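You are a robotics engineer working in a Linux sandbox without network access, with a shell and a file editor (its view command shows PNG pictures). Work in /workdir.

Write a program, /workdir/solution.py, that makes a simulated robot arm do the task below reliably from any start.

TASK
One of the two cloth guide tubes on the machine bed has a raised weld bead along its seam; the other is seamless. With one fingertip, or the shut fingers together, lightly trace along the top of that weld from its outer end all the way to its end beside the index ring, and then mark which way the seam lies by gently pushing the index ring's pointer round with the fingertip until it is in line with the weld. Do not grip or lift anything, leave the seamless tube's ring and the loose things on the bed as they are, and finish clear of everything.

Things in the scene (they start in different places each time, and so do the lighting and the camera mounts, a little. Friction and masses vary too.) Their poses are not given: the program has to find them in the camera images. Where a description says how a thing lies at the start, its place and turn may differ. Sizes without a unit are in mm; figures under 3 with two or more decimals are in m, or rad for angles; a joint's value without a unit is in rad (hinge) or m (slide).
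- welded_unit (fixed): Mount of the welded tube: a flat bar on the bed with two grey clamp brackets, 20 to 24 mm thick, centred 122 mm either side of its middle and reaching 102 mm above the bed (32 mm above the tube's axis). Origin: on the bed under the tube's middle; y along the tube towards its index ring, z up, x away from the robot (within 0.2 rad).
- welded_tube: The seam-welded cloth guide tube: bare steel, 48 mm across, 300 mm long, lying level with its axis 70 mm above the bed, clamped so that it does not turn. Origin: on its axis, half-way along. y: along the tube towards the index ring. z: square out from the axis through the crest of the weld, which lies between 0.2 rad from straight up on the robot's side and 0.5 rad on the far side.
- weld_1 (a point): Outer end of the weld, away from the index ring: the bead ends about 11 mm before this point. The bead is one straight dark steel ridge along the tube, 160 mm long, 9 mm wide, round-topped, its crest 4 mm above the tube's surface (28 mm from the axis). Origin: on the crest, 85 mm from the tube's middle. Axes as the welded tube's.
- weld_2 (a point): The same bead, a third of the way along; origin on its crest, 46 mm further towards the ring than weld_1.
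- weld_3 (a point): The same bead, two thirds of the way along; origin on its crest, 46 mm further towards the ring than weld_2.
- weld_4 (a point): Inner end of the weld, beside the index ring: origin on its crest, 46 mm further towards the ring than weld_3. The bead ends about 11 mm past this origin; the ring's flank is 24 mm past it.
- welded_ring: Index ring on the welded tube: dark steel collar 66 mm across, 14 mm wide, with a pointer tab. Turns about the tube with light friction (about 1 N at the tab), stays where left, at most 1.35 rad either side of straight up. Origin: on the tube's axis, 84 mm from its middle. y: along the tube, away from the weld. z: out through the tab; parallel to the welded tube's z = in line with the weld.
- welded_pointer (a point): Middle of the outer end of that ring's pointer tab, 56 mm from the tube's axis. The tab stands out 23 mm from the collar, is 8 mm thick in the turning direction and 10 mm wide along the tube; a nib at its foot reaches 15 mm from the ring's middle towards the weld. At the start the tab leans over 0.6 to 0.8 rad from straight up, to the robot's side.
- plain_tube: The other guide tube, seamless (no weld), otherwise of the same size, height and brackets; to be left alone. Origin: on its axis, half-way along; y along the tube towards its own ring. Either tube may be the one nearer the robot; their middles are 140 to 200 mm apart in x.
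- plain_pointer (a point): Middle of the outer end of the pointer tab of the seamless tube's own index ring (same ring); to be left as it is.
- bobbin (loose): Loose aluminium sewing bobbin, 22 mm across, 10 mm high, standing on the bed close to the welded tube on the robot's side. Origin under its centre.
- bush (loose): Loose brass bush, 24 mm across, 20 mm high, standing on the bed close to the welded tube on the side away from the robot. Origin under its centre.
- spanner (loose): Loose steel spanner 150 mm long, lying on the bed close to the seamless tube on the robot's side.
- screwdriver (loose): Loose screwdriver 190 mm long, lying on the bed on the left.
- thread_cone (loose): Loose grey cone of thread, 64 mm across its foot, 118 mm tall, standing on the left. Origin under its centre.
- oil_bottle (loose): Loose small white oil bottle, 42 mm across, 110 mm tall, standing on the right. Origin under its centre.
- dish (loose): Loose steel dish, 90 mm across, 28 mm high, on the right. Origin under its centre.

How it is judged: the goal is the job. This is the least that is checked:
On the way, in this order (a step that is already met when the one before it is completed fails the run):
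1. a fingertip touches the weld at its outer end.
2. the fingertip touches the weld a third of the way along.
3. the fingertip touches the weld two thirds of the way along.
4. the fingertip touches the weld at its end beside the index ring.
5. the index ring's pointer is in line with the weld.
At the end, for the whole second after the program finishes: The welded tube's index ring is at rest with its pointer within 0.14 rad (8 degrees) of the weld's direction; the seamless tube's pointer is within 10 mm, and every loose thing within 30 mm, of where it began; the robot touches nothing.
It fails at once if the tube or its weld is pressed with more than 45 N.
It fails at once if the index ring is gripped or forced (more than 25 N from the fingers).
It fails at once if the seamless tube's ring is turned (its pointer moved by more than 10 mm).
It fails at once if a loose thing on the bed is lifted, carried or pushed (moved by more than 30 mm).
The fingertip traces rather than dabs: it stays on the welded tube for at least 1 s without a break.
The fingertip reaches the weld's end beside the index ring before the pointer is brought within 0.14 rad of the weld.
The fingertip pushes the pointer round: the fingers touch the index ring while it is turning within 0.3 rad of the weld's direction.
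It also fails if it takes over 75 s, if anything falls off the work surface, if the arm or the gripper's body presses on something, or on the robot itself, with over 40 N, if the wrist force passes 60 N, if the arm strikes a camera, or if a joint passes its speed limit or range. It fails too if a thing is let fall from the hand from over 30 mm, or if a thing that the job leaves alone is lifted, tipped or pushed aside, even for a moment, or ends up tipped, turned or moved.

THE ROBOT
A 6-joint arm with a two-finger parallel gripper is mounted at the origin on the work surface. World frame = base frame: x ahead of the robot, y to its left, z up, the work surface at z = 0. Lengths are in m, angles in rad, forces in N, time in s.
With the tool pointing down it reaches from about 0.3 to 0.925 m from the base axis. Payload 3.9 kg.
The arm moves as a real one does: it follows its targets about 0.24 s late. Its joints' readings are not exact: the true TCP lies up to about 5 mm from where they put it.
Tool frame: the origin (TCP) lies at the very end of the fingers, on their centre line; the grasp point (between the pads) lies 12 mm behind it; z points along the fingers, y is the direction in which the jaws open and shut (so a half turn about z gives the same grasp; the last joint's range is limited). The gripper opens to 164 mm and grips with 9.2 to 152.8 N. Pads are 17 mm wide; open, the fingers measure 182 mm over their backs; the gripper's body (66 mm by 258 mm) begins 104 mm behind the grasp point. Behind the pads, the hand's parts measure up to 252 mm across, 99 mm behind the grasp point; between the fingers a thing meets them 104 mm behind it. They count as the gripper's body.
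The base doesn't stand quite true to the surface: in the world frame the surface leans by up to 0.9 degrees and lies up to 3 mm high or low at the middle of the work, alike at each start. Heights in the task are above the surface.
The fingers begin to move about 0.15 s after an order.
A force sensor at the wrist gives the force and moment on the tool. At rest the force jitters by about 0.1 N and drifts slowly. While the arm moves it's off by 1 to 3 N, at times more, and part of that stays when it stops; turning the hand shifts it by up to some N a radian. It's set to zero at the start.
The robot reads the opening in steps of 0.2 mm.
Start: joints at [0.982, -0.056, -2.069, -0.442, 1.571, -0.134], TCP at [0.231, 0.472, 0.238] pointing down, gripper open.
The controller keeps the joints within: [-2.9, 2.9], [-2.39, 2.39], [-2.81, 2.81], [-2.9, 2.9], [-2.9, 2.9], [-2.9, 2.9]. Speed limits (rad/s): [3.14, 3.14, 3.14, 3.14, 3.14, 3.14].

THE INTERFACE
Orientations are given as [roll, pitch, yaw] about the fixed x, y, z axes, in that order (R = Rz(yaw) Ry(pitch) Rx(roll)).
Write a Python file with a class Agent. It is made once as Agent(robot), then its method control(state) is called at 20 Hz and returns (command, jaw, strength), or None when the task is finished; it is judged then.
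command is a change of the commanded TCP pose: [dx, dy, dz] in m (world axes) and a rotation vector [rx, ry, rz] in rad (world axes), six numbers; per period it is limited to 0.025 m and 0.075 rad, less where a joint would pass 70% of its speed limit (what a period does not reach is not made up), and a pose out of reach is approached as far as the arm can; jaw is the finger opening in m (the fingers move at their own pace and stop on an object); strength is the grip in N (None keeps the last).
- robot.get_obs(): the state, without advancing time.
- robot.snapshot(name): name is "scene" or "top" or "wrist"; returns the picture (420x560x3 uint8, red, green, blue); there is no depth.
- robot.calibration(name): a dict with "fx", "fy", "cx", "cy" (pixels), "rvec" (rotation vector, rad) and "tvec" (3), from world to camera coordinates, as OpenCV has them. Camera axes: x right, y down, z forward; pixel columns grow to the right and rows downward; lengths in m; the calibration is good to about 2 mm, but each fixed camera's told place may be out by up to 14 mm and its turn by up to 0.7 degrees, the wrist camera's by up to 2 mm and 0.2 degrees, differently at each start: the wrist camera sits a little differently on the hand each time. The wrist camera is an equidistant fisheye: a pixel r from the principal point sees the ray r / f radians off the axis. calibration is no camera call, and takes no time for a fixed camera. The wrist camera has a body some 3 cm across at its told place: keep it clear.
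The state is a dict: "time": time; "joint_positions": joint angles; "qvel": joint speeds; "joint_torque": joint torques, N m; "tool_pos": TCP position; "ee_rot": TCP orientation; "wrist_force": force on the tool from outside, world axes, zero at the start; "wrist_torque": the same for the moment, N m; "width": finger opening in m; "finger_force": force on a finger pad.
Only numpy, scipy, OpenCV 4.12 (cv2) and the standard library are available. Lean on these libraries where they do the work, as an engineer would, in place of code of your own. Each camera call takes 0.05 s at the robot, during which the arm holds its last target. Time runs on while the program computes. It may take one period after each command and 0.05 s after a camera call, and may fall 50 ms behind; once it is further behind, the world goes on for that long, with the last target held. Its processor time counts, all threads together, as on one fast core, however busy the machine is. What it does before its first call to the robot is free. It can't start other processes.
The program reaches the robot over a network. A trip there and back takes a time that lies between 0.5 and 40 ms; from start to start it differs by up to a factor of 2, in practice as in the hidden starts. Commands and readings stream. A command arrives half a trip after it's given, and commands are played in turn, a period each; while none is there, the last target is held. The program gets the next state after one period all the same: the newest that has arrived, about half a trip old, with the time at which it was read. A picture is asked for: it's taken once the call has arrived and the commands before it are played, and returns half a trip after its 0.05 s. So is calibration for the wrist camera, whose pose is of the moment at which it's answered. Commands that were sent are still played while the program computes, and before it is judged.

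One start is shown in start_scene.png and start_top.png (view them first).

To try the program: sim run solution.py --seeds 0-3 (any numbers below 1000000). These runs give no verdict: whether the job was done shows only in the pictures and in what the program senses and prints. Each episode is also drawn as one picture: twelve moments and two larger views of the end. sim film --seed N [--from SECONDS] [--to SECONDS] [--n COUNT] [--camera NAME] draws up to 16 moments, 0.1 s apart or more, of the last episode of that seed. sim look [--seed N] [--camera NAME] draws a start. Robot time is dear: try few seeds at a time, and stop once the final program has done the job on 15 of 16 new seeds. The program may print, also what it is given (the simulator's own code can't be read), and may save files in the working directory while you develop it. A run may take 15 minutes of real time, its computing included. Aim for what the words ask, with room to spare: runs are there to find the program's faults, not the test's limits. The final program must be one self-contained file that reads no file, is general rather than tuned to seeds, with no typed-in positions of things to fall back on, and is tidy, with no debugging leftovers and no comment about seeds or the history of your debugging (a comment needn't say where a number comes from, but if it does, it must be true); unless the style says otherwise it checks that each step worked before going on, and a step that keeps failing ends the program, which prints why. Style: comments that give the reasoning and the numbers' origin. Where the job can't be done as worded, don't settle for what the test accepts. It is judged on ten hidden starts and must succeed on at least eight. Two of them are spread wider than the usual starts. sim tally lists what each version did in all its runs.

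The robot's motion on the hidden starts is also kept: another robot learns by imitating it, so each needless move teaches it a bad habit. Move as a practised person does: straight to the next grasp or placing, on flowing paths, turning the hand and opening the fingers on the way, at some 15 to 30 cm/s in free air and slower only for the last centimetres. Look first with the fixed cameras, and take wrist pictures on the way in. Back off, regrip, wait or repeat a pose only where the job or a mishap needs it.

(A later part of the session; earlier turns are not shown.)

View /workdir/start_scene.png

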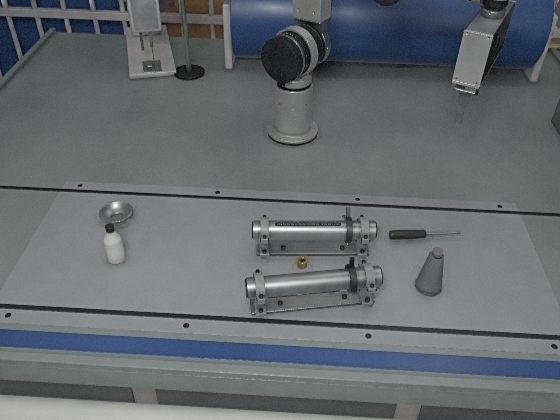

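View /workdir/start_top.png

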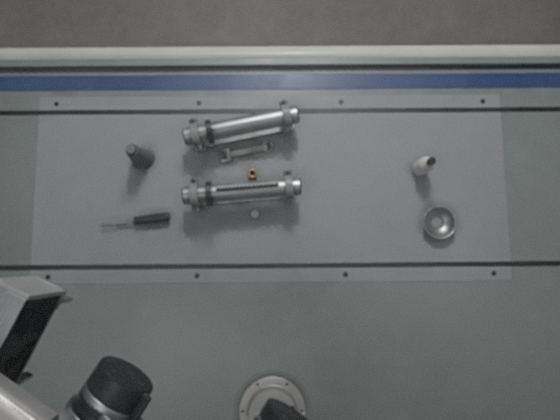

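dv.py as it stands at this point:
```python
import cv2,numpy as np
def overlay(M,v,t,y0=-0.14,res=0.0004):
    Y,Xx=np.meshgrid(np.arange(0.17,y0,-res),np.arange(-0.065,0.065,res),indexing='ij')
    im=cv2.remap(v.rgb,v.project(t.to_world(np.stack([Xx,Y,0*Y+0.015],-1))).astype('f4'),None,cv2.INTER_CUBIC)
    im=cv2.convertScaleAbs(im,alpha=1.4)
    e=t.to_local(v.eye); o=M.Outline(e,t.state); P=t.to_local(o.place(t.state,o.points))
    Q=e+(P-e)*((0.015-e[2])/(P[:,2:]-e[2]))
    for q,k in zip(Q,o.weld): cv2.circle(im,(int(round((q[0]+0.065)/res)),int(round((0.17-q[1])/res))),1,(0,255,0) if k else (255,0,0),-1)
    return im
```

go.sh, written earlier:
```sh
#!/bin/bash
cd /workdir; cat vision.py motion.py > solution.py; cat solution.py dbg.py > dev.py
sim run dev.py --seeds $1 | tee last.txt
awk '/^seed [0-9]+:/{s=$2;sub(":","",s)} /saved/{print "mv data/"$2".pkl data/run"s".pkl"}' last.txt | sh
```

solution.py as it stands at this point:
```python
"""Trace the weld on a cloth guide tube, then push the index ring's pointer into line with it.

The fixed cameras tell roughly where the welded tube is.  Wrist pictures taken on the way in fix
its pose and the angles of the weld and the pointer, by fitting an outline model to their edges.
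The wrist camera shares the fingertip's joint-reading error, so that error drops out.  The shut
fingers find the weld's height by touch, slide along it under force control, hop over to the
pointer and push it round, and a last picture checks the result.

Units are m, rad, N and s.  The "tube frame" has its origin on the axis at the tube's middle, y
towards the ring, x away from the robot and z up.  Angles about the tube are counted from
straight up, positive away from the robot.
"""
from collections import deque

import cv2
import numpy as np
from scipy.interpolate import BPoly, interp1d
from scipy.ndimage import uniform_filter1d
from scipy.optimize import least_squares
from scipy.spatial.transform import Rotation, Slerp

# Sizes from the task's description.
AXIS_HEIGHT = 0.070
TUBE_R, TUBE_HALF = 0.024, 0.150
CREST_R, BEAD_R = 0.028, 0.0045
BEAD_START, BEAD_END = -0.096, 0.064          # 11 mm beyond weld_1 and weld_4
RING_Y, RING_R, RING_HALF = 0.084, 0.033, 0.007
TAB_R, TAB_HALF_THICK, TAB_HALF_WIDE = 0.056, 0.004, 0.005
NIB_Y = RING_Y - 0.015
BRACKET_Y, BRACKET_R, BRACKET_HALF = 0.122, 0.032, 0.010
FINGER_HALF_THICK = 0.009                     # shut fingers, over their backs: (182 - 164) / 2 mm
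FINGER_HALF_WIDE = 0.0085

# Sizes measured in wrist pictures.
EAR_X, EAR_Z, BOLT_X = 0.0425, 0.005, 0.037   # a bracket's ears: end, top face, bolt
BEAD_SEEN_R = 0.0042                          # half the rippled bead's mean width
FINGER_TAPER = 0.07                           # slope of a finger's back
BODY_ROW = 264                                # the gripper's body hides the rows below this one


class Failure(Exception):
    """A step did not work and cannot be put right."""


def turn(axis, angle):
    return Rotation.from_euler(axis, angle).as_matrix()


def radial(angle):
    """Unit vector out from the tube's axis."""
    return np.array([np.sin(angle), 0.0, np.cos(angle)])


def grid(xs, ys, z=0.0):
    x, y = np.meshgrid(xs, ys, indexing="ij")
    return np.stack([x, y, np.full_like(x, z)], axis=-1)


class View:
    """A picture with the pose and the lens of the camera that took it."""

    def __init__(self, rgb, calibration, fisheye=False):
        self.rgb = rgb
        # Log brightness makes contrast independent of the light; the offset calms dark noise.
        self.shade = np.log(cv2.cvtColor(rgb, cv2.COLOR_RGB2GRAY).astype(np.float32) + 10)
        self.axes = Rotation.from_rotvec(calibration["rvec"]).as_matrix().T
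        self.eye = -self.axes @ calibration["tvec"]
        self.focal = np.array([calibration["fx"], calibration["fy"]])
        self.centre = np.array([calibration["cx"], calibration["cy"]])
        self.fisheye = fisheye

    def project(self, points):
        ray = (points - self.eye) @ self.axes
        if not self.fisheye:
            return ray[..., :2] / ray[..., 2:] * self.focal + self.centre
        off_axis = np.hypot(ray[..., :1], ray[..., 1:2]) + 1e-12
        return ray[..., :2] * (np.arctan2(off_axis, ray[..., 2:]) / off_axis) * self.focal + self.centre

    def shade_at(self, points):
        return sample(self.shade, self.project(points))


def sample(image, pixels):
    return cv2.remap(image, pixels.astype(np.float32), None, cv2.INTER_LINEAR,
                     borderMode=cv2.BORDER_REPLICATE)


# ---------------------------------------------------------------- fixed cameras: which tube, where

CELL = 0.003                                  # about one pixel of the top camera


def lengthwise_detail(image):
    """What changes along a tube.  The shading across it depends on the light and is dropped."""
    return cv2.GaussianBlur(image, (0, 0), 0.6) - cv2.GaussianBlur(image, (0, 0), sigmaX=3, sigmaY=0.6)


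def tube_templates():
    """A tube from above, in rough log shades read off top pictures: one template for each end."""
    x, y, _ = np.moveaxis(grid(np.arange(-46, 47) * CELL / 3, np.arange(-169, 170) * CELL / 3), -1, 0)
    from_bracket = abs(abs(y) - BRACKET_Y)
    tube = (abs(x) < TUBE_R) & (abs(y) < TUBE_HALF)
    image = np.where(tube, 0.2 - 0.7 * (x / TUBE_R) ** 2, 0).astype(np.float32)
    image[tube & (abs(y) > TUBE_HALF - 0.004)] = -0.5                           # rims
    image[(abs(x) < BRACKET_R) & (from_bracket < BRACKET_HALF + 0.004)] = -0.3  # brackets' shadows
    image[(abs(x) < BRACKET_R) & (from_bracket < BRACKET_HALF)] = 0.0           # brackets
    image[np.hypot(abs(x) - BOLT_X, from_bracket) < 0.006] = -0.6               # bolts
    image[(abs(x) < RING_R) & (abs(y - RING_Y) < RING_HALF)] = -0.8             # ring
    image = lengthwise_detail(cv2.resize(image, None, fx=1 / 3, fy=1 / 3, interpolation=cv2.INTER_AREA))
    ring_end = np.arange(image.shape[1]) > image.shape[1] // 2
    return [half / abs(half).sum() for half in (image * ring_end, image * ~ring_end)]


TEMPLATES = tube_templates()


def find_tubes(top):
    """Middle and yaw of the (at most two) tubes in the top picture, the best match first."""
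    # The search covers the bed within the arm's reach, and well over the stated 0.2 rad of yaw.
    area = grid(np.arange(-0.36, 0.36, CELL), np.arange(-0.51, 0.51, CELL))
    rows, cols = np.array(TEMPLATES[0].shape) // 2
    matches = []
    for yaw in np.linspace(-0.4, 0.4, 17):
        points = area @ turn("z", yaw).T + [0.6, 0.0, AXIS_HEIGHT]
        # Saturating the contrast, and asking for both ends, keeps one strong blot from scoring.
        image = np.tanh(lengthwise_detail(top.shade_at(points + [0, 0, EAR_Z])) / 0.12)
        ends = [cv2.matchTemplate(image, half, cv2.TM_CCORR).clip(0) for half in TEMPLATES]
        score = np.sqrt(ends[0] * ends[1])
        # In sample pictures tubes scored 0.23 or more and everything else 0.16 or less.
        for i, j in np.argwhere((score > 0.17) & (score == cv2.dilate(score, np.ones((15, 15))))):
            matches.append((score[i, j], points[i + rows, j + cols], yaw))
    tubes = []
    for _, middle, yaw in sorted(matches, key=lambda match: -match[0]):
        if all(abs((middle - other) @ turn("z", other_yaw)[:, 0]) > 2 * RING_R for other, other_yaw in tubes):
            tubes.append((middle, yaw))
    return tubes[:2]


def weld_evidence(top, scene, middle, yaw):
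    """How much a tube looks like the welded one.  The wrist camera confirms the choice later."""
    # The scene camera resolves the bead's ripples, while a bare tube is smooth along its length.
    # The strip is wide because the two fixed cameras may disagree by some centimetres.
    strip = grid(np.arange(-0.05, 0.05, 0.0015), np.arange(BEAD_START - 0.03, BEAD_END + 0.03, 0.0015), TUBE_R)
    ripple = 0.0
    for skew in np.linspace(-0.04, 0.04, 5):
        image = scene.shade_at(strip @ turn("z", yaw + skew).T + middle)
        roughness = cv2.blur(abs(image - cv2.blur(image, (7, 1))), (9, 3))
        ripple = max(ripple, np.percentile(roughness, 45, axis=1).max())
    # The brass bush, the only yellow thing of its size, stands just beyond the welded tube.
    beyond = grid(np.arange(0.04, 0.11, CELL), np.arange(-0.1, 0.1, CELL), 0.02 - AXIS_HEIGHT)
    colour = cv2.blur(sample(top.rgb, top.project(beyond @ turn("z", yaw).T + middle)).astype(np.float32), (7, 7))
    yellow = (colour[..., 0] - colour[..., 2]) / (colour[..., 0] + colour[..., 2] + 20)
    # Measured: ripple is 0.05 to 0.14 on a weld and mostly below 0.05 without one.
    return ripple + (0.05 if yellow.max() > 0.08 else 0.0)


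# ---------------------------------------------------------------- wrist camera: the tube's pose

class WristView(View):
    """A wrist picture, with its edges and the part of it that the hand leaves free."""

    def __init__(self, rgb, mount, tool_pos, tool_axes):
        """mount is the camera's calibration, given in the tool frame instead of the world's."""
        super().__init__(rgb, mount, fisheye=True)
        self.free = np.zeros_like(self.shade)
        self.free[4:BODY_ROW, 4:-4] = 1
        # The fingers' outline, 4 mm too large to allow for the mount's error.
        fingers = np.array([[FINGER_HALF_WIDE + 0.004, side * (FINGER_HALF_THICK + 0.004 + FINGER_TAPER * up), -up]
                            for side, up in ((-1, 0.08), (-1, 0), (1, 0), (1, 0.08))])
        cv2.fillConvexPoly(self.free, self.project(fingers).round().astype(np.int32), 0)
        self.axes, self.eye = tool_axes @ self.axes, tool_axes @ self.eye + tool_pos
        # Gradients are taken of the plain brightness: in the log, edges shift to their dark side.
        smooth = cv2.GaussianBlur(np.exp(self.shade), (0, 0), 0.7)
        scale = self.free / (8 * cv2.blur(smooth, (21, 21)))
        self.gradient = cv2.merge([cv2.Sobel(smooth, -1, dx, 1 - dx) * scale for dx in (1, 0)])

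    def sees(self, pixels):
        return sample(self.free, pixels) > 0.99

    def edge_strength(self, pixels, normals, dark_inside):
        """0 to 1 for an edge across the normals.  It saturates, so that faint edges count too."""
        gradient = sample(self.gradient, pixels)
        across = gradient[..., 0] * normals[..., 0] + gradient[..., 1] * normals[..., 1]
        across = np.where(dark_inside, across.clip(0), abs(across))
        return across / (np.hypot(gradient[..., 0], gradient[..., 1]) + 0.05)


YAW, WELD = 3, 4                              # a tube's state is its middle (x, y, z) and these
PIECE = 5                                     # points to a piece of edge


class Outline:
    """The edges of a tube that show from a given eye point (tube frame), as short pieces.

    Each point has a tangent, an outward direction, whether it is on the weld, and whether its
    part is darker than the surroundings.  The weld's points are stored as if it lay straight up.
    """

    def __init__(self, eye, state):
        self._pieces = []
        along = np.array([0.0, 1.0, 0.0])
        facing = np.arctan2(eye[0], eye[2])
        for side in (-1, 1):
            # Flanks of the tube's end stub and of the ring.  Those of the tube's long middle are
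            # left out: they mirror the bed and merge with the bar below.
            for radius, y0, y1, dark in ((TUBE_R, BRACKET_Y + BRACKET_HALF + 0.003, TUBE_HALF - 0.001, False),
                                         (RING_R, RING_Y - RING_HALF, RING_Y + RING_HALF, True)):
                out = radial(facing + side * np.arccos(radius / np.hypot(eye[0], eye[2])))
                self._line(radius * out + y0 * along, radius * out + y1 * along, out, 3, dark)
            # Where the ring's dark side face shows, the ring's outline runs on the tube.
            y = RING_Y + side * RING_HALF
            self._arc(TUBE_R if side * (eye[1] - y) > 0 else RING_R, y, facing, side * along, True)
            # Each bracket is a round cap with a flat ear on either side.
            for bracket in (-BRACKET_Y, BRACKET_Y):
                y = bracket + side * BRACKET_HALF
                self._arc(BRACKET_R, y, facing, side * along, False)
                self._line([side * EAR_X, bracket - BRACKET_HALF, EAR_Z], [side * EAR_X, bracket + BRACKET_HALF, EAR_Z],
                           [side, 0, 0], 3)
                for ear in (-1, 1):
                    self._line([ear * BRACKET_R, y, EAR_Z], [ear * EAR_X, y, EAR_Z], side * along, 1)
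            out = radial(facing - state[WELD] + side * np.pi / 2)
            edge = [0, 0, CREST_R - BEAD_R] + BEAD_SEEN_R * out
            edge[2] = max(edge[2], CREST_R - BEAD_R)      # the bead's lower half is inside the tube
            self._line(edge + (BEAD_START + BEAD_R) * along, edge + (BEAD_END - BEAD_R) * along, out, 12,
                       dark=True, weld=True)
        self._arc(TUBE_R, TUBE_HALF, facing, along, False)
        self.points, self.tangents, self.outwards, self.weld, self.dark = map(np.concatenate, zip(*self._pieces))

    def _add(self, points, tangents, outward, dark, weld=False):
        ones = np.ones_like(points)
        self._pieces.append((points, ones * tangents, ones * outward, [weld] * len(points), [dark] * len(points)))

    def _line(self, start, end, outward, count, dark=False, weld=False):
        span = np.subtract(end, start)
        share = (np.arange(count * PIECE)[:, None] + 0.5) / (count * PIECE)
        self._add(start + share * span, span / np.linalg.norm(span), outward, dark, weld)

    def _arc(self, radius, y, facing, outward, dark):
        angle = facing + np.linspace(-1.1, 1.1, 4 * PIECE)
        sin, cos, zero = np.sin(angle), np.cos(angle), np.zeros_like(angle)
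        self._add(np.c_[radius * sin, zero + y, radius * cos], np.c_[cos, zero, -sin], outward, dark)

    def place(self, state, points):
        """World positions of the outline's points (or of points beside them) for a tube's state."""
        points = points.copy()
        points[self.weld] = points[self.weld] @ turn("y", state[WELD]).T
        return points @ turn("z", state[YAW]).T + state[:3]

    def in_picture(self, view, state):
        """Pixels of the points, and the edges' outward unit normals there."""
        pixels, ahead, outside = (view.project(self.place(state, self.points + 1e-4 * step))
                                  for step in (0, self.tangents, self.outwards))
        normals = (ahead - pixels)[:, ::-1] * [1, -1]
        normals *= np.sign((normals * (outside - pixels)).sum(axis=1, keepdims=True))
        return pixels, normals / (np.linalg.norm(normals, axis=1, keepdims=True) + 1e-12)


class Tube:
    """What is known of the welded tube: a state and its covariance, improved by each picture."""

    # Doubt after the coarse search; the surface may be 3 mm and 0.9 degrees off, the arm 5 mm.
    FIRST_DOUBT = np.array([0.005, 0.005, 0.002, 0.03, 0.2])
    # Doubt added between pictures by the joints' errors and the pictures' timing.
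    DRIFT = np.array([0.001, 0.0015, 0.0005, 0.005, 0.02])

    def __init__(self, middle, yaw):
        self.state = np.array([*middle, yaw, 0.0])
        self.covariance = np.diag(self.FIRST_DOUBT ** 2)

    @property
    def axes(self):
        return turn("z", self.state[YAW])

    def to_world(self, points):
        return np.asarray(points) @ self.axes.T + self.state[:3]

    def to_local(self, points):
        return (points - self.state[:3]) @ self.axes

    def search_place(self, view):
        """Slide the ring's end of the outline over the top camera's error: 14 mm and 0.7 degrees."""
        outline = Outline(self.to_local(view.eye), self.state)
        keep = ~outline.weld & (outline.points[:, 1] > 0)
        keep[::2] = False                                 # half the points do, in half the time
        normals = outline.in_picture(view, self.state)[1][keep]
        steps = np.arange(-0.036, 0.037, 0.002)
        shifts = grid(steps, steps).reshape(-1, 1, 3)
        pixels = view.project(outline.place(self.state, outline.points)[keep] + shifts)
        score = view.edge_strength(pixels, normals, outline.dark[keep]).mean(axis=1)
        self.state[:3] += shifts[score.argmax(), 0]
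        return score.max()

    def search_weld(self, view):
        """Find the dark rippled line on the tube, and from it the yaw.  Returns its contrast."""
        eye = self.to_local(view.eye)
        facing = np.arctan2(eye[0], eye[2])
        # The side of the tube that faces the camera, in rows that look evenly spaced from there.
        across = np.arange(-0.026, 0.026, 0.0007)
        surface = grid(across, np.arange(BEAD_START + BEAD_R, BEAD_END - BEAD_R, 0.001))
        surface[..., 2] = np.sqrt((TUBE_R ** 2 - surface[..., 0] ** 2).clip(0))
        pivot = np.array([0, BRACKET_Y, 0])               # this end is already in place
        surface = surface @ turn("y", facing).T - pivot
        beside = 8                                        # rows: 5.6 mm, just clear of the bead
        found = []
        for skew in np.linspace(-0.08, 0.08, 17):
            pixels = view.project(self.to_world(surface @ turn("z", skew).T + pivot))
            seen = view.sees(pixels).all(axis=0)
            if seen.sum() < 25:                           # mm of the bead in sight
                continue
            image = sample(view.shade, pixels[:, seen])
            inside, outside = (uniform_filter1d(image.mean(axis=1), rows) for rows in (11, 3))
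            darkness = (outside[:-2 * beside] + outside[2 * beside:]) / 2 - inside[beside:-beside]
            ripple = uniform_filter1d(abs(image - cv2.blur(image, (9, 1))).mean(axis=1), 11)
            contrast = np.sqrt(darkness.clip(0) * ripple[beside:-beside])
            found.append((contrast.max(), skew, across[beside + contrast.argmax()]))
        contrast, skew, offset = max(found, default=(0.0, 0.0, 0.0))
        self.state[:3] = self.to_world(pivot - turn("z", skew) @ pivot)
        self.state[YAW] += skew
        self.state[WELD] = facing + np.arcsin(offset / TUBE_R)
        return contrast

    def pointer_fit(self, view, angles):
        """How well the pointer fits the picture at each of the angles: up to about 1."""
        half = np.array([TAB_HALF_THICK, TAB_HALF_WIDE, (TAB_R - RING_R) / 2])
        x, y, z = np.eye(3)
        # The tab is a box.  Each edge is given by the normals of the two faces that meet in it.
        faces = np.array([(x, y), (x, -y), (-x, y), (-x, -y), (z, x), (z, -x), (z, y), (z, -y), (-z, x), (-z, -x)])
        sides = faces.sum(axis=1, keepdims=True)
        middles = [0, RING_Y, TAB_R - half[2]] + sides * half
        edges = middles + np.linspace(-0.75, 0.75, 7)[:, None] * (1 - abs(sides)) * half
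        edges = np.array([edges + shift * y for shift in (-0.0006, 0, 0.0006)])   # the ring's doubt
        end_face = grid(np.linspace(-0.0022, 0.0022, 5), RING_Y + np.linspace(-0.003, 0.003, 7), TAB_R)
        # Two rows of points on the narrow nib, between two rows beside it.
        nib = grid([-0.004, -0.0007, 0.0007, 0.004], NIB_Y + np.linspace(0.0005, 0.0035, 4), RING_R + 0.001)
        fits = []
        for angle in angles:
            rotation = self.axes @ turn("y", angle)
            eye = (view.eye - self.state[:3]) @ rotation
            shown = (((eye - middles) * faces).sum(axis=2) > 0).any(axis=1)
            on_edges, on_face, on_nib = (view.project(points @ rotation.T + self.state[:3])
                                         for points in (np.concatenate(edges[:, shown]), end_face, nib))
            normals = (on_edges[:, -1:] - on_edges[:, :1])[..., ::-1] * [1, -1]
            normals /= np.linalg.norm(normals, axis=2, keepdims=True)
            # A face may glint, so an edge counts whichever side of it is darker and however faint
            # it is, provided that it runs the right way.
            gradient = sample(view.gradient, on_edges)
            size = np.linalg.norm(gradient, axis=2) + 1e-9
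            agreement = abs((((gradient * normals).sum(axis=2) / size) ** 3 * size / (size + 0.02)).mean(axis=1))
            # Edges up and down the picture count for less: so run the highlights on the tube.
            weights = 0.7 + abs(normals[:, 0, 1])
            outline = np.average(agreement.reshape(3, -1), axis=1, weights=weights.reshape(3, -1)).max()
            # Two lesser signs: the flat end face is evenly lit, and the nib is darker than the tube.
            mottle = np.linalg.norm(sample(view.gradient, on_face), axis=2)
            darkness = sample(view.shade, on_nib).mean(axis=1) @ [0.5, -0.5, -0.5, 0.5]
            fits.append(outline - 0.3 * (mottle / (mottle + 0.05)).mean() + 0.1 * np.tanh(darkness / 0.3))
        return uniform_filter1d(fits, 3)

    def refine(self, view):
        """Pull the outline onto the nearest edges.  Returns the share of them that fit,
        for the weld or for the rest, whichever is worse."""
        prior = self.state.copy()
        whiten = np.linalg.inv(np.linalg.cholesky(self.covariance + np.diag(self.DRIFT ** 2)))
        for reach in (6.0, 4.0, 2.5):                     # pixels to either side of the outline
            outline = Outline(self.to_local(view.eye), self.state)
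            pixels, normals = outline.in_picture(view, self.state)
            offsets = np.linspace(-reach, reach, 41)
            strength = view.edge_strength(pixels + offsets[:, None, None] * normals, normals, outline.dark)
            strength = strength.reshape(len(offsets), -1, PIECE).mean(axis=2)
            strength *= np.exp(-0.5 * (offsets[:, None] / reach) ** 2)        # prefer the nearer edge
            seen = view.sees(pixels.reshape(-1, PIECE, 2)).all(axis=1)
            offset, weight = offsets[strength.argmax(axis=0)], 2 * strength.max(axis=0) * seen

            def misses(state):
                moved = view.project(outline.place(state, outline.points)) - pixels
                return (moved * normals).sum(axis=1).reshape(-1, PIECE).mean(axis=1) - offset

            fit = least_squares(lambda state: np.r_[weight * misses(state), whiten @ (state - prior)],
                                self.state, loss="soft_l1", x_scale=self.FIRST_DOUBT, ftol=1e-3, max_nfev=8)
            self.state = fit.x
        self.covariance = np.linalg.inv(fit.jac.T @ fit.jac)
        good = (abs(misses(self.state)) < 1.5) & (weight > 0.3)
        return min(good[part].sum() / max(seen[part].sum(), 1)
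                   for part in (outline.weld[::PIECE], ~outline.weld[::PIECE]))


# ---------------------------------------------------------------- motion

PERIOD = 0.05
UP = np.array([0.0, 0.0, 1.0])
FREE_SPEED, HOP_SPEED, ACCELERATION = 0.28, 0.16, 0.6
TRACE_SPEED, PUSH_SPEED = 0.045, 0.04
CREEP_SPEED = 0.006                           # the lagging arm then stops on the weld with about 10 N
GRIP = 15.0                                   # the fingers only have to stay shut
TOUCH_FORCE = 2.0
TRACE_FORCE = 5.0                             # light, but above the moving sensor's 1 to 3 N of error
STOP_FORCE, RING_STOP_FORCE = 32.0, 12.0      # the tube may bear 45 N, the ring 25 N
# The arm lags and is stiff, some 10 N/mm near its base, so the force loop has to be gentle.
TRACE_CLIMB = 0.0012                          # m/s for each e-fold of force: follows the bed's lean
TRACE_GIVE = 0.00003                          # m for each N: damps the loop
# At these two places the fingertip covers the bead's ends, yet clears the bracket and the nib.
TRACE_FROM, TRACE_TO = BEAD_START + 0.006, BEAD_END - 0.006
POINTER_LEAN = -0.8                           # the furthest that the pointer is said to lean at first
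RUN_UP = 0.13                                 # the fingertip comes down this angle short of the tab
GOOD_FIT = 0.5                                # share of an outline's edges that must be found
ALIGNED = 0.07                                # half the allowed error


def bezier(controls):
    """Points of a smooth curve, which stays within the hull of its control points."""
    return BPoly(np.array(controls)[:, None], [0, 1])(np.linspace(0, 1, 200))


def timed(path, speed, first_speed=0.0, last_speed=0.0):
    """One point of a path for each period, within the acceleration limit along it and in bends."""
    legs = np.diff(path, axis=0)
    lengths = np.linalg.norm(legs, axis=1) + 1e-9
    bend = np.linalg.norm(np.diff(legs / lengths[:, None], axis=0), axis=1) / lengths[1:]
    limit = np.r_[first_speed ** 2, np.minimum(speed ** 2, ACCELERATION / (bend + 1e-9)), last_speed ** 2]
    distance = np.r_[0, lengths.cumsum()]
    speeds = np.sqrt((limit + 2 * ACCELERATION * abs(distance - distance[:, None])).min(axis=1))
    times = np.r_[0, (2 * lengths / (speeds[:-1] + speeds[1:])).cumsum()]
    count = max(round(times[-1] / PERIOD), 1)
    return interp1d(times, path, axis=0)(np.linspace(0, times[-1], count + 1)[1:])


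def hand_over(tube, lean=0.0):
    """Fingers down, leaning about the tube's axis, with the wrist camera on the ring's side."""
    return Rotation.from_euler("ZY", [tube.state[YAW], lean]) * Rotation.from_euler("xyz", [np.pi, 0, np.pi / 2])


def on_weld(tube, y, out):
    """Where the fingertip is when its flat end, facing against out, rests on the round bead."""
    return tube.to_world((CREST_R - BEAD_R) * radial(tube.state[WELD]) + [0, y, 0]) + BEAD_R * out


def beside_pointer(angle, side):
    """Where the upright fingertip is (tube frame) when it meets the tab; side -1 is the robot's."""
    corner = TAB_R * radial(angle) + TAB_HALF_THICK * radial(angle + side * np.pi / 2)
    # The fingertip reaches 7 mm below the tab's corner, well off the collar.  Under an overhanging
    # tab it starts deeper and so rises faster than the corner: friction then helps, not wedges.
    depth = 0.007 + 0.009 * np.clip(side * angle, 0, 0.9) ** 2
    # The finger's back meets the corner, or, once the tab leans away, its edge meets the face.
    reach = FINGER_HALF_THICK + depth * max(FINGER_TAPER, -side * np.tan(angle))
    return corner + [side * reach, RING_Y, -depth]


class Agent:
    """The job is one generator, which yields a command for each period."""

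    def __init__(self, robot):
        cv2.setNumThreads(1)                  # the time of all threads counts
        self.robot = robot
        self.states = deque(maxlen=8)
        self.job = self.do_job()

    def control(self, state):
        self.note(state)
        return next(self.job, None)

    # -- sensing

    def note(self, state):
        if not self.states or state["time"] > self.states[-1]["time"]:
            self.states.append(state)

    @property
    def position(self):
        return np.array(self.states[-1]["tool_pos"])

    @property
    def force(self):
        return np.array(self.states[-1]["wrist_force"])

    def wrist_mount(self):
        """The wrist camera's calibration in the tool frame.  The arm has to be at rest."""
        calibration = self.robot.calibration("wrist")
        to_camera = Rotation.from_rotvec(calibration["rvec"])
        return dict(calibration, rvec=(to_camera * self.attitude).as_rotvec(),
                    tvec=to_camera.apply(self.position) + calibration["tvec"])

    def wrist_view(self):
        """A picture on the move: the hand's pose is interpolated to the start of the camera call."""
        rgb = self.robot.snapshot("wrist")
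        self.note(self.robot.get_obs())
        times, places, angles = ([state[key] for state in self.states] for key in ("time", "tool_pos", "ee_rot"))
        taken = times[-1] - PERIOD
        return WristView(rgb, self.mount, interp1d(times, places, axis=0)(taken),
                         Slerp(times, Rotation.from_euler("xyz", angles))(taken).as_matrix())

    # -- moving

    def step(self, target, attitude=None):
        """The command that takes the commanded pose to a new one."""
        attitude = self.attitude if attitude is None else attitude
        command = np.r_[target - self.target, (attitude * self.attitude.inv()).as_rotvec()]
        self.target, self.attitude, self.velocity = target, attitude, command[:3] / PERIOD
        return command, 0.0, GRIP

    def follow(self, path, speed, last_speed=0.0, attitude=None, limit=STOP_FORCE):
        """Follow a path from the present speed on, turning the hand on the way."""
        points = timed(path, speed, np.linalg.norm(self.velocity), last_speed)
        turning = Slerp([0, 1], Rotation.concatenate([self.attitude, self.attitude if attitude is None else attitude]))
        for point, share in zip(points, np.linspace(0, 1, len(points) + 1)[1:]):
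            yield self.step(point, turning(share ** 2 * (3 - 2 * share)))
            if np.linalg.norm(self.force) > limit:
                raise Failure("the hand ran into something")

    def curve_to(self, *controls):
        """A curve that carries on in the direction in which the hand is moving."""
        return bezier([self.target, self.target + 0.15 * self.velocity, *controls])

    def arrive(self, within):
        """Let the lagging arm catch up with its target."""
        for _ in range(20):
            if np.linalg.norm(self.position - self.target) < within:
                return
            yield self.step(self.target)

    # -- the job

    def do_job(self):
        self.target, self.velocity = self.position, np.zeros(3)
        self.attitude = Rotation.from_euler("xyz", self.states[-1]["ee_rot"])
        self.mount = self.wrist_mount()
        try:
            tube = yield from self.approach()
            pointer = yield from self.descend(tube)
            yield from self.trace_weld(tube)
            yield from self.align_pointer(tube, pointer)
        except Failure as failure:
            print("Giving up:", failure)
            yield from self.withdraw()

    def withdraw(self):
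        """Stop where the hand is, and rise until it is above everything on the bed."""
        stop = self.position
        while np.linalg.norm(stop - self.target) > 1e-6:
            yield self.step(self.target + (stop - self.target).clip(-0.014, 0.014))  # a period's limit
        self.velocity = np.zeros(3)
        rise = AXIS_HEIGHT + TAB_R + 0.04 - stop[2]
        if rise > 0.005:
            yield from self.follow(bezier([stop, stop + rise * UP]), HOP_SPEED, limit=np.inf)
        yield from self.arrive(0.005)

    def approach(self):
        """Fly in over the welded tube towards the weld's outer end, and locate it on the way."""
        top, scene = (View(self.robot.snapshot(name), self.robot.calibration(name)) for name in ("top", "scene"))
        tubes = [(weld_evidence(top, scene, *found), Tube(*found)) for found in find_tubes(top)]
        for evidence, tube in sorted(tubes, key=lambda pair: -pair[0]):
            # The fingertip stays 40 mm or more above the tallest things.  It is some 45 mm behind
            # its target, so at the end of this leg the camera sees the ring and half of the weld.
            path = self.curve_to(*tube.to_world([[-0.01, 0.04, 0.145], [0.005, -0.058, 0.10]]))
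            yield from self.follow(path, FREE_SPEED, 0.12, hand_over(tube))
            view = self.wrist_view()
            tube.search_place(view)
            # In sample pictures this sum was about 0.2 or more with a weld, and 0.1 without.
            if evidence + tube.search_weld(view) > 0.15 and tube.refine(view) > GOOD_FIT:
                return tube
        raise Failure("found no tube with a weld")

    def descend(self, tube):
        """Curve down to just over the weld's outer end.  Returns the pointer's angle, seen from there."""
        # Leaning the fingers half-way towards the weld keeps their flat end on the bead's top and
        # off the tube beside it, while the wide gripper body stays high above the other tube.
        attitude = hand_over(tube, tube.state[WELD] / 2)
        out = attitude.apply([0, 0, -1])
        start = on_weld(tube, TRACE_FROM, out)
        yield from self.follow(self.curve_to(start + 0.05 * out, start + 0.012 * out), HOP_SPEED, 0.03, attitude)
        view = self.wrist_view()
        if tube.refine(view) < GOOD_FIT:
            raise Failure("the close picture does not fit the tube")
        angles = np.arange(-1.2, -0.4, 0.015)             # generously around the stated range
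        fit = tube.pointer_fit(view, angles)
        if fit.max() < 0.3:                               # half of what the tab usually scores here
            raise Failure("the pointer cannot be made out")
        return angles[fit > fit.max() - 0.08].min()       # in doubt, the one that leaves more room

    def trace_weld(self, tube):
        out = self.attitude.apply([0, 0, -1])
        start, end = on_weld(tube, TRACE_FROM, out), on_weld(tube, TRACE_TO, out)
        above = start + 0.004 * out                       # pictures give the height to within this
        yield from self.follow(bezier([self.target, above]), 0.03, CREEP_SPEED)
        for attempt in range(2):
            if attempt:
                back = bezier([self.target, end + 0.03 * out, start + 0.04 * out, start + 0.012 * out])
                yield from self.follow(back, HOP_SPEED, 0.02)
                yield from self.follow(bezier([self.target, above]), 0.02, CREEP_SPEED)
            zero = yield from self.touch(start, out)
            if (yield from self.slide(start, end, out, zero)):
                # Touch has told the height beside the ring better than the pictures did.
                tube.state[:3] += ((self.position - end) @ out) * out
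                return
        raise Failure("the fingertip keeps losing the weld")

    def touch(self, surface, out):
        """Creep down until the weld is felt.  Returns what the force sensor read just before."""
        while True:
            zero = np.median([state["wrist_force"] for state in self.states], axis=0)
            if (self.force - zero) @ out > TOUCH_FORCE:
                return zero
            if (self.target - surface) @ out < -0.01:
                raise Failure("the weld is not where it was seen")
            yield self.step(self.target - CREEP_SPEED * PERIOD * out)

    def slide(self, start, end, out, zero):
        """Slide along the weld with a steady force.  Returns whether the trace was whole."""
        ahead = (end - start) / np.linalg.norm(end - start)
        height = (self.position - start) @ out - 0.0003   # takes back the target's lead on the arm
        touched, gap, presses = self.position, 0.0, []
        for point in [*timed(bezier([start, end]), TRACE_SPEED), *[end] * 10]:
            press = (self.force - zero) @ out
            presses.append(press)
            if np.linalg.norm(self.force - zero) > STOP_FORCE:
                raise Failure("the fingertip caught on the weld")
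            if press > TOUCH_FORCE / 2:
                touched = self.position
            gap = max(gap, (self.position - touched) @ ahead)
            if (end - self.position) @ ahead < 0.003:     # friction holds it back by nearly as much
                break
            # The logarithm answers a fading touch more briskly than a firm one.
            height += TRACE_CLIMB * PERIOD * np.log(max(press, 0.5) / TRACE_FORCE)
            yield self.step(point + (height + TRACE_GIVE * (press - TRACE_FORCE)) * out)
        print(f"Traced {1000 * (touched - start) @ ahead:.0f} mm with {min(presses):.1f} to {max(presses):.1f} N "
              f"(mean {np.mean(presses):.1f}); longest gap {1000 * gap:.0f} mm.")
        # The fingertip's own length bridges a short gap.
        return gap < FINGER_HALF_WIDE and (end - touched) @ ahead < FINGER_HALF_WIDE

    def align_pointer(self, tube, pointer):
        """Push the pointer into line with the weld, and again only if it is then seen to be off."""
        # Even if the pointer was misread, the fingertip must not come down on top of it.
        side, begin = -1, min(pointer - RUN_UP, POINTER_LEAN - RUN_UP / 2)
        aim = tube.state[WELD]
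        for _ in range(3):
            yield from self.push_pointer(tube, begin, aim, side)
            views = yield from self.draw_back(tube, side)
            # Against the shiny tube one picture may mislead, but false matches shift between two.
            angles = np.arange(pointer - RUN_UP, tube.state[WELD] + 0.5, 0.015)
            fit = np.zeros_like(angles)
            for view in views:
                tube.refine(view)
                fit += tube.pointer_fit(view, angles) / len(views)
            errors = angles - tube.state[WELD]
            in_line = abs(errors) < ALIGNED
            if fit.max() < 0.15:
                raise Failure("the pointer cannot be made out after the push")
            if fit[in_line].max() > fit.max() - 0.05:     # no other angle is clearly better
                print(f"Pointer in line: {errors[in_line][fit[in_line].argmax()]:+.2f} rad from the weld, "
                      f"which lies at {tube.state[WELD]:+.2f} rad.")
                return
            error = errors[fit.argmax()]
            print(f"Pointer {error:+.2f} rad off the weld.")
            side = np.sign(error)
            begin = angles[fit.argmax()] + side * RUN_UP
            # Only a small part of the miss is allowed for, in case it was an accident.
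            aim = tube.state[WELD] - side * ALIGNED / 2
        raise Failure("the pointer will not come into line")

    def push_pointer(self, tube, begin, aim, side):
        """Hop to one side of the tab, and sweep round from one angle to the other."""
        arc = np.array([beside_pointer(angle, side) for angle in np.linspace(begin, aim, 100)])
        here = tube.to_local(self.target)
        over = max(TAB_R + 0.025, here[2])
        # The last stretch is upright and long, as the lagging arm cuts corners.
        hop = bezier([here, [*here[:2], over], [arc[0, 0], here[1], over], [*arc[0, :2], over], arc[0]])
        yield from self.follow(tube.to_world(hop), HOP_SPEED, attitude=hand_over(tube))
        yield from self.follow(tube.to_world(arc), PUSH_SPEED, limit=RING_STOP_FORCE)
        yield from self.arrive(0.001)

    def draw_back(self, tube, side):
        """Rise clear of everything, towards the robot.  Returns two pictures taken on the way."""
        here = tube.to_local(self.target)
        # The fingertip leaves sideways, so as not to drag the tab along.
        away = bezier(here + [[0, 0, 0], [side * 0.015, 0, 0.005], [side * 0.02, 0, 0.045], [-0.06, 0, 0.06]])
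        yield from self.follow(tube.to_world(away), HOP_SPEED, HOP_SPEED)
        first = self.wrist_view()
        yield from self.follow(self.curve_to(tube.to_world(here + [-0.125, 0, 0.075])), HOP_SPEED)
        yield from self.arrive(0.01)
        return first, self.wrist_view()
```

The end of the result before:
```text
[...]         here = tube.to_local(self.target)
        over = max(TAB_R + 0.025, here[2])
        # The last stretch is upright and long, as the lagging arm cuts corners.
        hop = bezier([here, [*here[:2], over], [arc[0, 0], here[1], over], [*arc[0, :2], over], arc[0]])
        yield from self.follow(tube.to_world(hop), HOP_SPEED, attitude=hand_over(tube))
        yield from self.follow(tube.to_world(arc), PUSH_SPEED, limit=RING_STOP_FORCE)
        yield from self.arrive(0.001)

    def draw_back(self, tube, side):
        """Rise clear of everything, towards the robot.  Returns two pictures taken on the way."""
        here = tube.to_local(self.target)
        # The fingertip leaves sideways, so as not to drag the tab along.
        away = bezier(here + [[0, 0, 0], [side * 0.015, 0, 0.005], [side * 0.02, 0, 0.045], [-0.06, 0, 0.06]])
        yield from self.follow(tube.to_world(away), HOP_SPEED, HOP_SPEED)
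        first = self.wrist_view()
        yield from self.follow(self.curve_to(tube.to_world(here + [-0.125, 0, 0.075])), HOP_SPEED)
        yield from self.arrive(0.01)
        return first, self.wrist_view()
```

```bash
cd /workdir; python3 - <<'E'
def rep(a,b):
    global s
    assert a in s,a
    s=s.replace(a,b)
s=open('vision.py').read()
rep("pointer and push it round, and a last picture checks the result.","pointer and push it round.  Two pictures taken while drawing back check the result.")
rep("In sample pictures tubes scored 0.23 or more and everything else 0.16 or less.","In sample pictures such tubes scored about 0.35, and anything else about 0.1.")
rep("Measured: ripple is 0.05 to 0.14 on a weld and mostly below 0.05 without one.","In sample pictures the ripple was mostly 0.05 to 0.14 on a weld, and below 0.05 without one.")
rep("# Doubt after the coarse search; the surface may be 3 mm and 0.9 degrees off, the arm 5 mm.","# Doubt after the searches.  The stated height counts for much, as a picture tells it poorly.")
open('vision.py','w').write(s)
E
cat vision.py motion.py > solution.py; sim run solution.py --seeds 200-203 | tee r1.txt
```

```text
seed 200: ran (13.65 s, 0.33 s of it while the program computed)
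  peaks (forces smoothed over 0.04 s; joint_speed as a share of its limit): {'wrist_N': 11.31, 'joint_speed': 0.24}
  printed:
    Traced 145 mm with 4.0 to 11.4 N (mean 6.1); longest gap 0 mm.
    Pointer in line: -0.03 rad from the weld, which lies at +0.04 rad.
seed 201: ran (14.07 s, 0.16 s of it while the program computed)
  peaks (forces smoothed over 0.04 s; joint_speed as a share of its limit): {'wrist_N': 13.62, 'joint_speed': 0.3}
  printed:
    Traced 145 mm with 2.3 to 10.5 N (mean 6.2); longest gap 0 mm.
    Pointer in line: -0.00 rad from the weld, which lies at +0.44 rad.
seed 202: ran (14.92 s, 0.16 s of it while the program computed)
  peaks (forces smoothed over 0.04 s; joint_speed as a share of its limit): {'wrist_N': 8.45, 'joint_speed': 0.31}
  printed:
    Traced 146 mm with 2.2 to 7.7 N (mean 5.3); longest gap 0 mm.
    Pointer in line: -0.03 rad from the weld, which lies at +0.41 rad.
seed 203: ran (17.67 s, 0.25 s of it while the program computed)
  peaks (forces smoothed over 0.04 s; joint_speed as a share of its limit): {'wrist_N': 13.31, 'joint_speed': 0.24}
  printed:
    Traced 145 mm with 3.4 to 11.2 N (mean 6.5); longest gap 0 mm.
    Pointer -0.18 rad off the weld.
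    Pointer in line: -0.06 rad from the weld, which lies at +0.36 rad.
seed 200 drawn, picture: /workdir/pics/film_39_200.png
seed 201 drawn, picture: /workdir/pics/film_39_201.png
seed 202 drawn, picture: /workdir/pics/film_39_202.png
seed 203 drawn, picture: /workdir/pics/film_39_203.png
4 run
```

```bash
cd /workdir; ./go.sh 203; cat > v6.py <<'E'
import solution as M
from solution import *
from dv import *
import pickle,sys
np.set_printoptions(precision=2,suppress=True,linewidth=200)
d=pickle.load(open(f'data/run{sys.argv[1]}.pkl','rb')); R=[q for q in d['fits'] if q[0]=='refine']; L=[];O=[]
for k in range(len(R)):
    t=Tube([0,0,0],0); t.state=R[k][3]; v=WristView(*d['pics'][k]); O.append(overlay(M,v,t))
    c=v.project(t.to_world([0,.075,.03])); z=cv2.convertScaleAbs(cv2.resize(cv2.getRectSubPix(v.rgb,(65,81),tuple(c+[15,0])),None,fx=5,fy=5,interpolation=cv2.INTER_CUBIC),alpha=1.5)
    for a in(-1,1):
        for b in(-1,1):
            p=(v.project(t.to_world(turn('y',t.state[WELD])@[a*.004,.084+b*.005,.056]))-c+[17.5,40.5])*5; cv2.circle(z,tuple(p.astype(int)),2,(255,0,0),-1)
    L.append(z)
cv2.imwrite('pics/a.png',np.vstack([np.hstack(O),np.hstack(L)])[...,::-1])
for f in d['fits']:
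    if f[0]=='pointer_fit' and f[1]>1: e=f[4][0]-f[3][4]; m=(e>-.3)&(e<.12); print(e[m]);print(f[4][1][m])
E
python3 v6.py 203
```

View /workdir/pics/a.png

```text
seed 203: ran (17.72 s, 0.3 s of it while the program computed)
  peaks (forces smoothed over 0.04 s; joint_speed as a share of its limit): {'wrist_N': 11.99, 'joint_speed': 0.24}
  printed:
      2.52 search_place 0.44 [ 0.6158  0.0818  0.07   -0.1     0.    ] 0.025
      2.52 search_weld 0.08 [ 0.6134  0.082   0.07   -0.12    0.4056] 0.027
      2.52 refine 0.95 [ 0.6132  0.0826  0.0687 -0.1167  0.3709] 0.021
      3.27 refine 0.73 [ 0.6121  0.084   0.0664 -0.1137  0.3907] 0.015
      3.27 pointer_fit [-0.74  0.68] [ 0.6121  0.084   0.0664 -0.1137  0.3907] 0.010
    Traced 145 mm with 3.3 to 10.5 N (mean 6.5); longest gap 0 mm.
      12.58 refine 0.98 [ 0.6121  0.0837  0.0704 -0.114   0.3903] 0.017
      12.58 pointer_fit [0.21 0.31] [ 0.6121  0.0837  0.0704 -0.114   0.3903] 0.021
      12.58 refine 0.93 [ 0.6126  0.083   0.0697 -0.1164  0.3799] 0.014
      12.58 pointer_fit [0.21 0.29] [ 0.6126  0.083   0.0697 -0.1164  0.3799] 0.025
    Pointer -0.16 rad off the weld.
      16.23 refine 1.0 [ 0.6126  0.0832  0.0685 -0.1154  0.3762] 0.023
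      16.23 pointer_fit [0.41 0.3 ] [ 0.6126  0.0832  0.0685 -0.1154  0.3762] 0.038
      16.23 refine 0.9 [ 0.6134  0.083   0.0681 -0.1143  0.3643] 0.023
      16.23 pointer_fit [0.24 0.28] [ 0.6134  0.083   0.0681 -0.1143  0.3643] 0.041
    Pointer in line: +0.05 rad from the weld, which lies at +0.36 rad.
    saved r_109901
seed 203 drawn, picture: /workdir/pics/film_40_203.png
1 run
[-0.3  -0.28 -0.27 -0.25 -0.24 -0.22 -0.21 -0.19 -0.18 -0.16 -0.15 -0.13 -0.12 -0.1  -0.09 -0.07 -0.06 -0.04 -0.03 -0.01  0.    0.02  0.03  0.05  0.06  0.08  0.09  0.11]
[0.   0.05 0.11 0.17 0.22 0.25 0.28 0.3  0.31 0.31 0.29 0.28 0.26 0.21 0.16 0.16 0.22 0.29 0.3  0.27 0.22 0.18 0.15 0.13 0.14 0.15 0.18 0.2 ]
[-0.3  -0.28 -0.27 -0.25 -0.24 -0.22 -0.21 -0.19 -0.18 -0.16 -0.15 -0.13 -0.12 -0.1  -0.09 -0.07 -0.06 -0.04 -0.03 -0.01  0.    0.02  0.03  0.05  0.06  0.08  0.09  0.11]
[0.18 0.17 0.17 0.18 0.21 0.23 0.25 0.27 0.28 0.29 0.28 0.27 0.26 0.24 0.2  0.15 0.14 0.16 0.19 0.2  0.2  0.21 0.21 0.21 0.18 0.16 0.14 0.14]
[-0.3  -0.28 -0.27 -0.25 -0.24 -0.22 -0.21 -0.19 -0.18 -0.16 -0.15 -0.13 -0.12 -0.1  -0.09 -0.07 -0.06 -0.04 -0.03 -0.01  0.    0.02  0.03  0.05  0.06  0.08  0.09  0.11]
[-0.02 -0.01  0.02  0.05  0.08  0.12  0.17  0.21  0.24  0.26  0.28  0.29  0.3   0.28  0.26  0.25  0.22  0.18  0.16  0.18  0.24  0.3   0.3   0.28  0.24  0.2   0.13  0.07]
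[-0.3  -0.28 -0.27 -0.25 -0.24 -0.22 -0.21 -0.19 -0.18 -0.16 -0.15 -0.13 -0.12 -0.1  -0.09 -0.07 -0.06 -0.04 -0.03 -0.01  0.    0.02  0.03  0.05  0.06  0.08  0.09  0.11]
[0.16 0.19 0.21 0.22 0.22 0.21 0.22 0.22 0.22 0.23 0.25 0.28 0.28 0.26 0.24 0.23 0.23 0.2  0.16 0.15 0.17 0.2  0.21 0.21 0.22 0.24 0.25 0.23]
```

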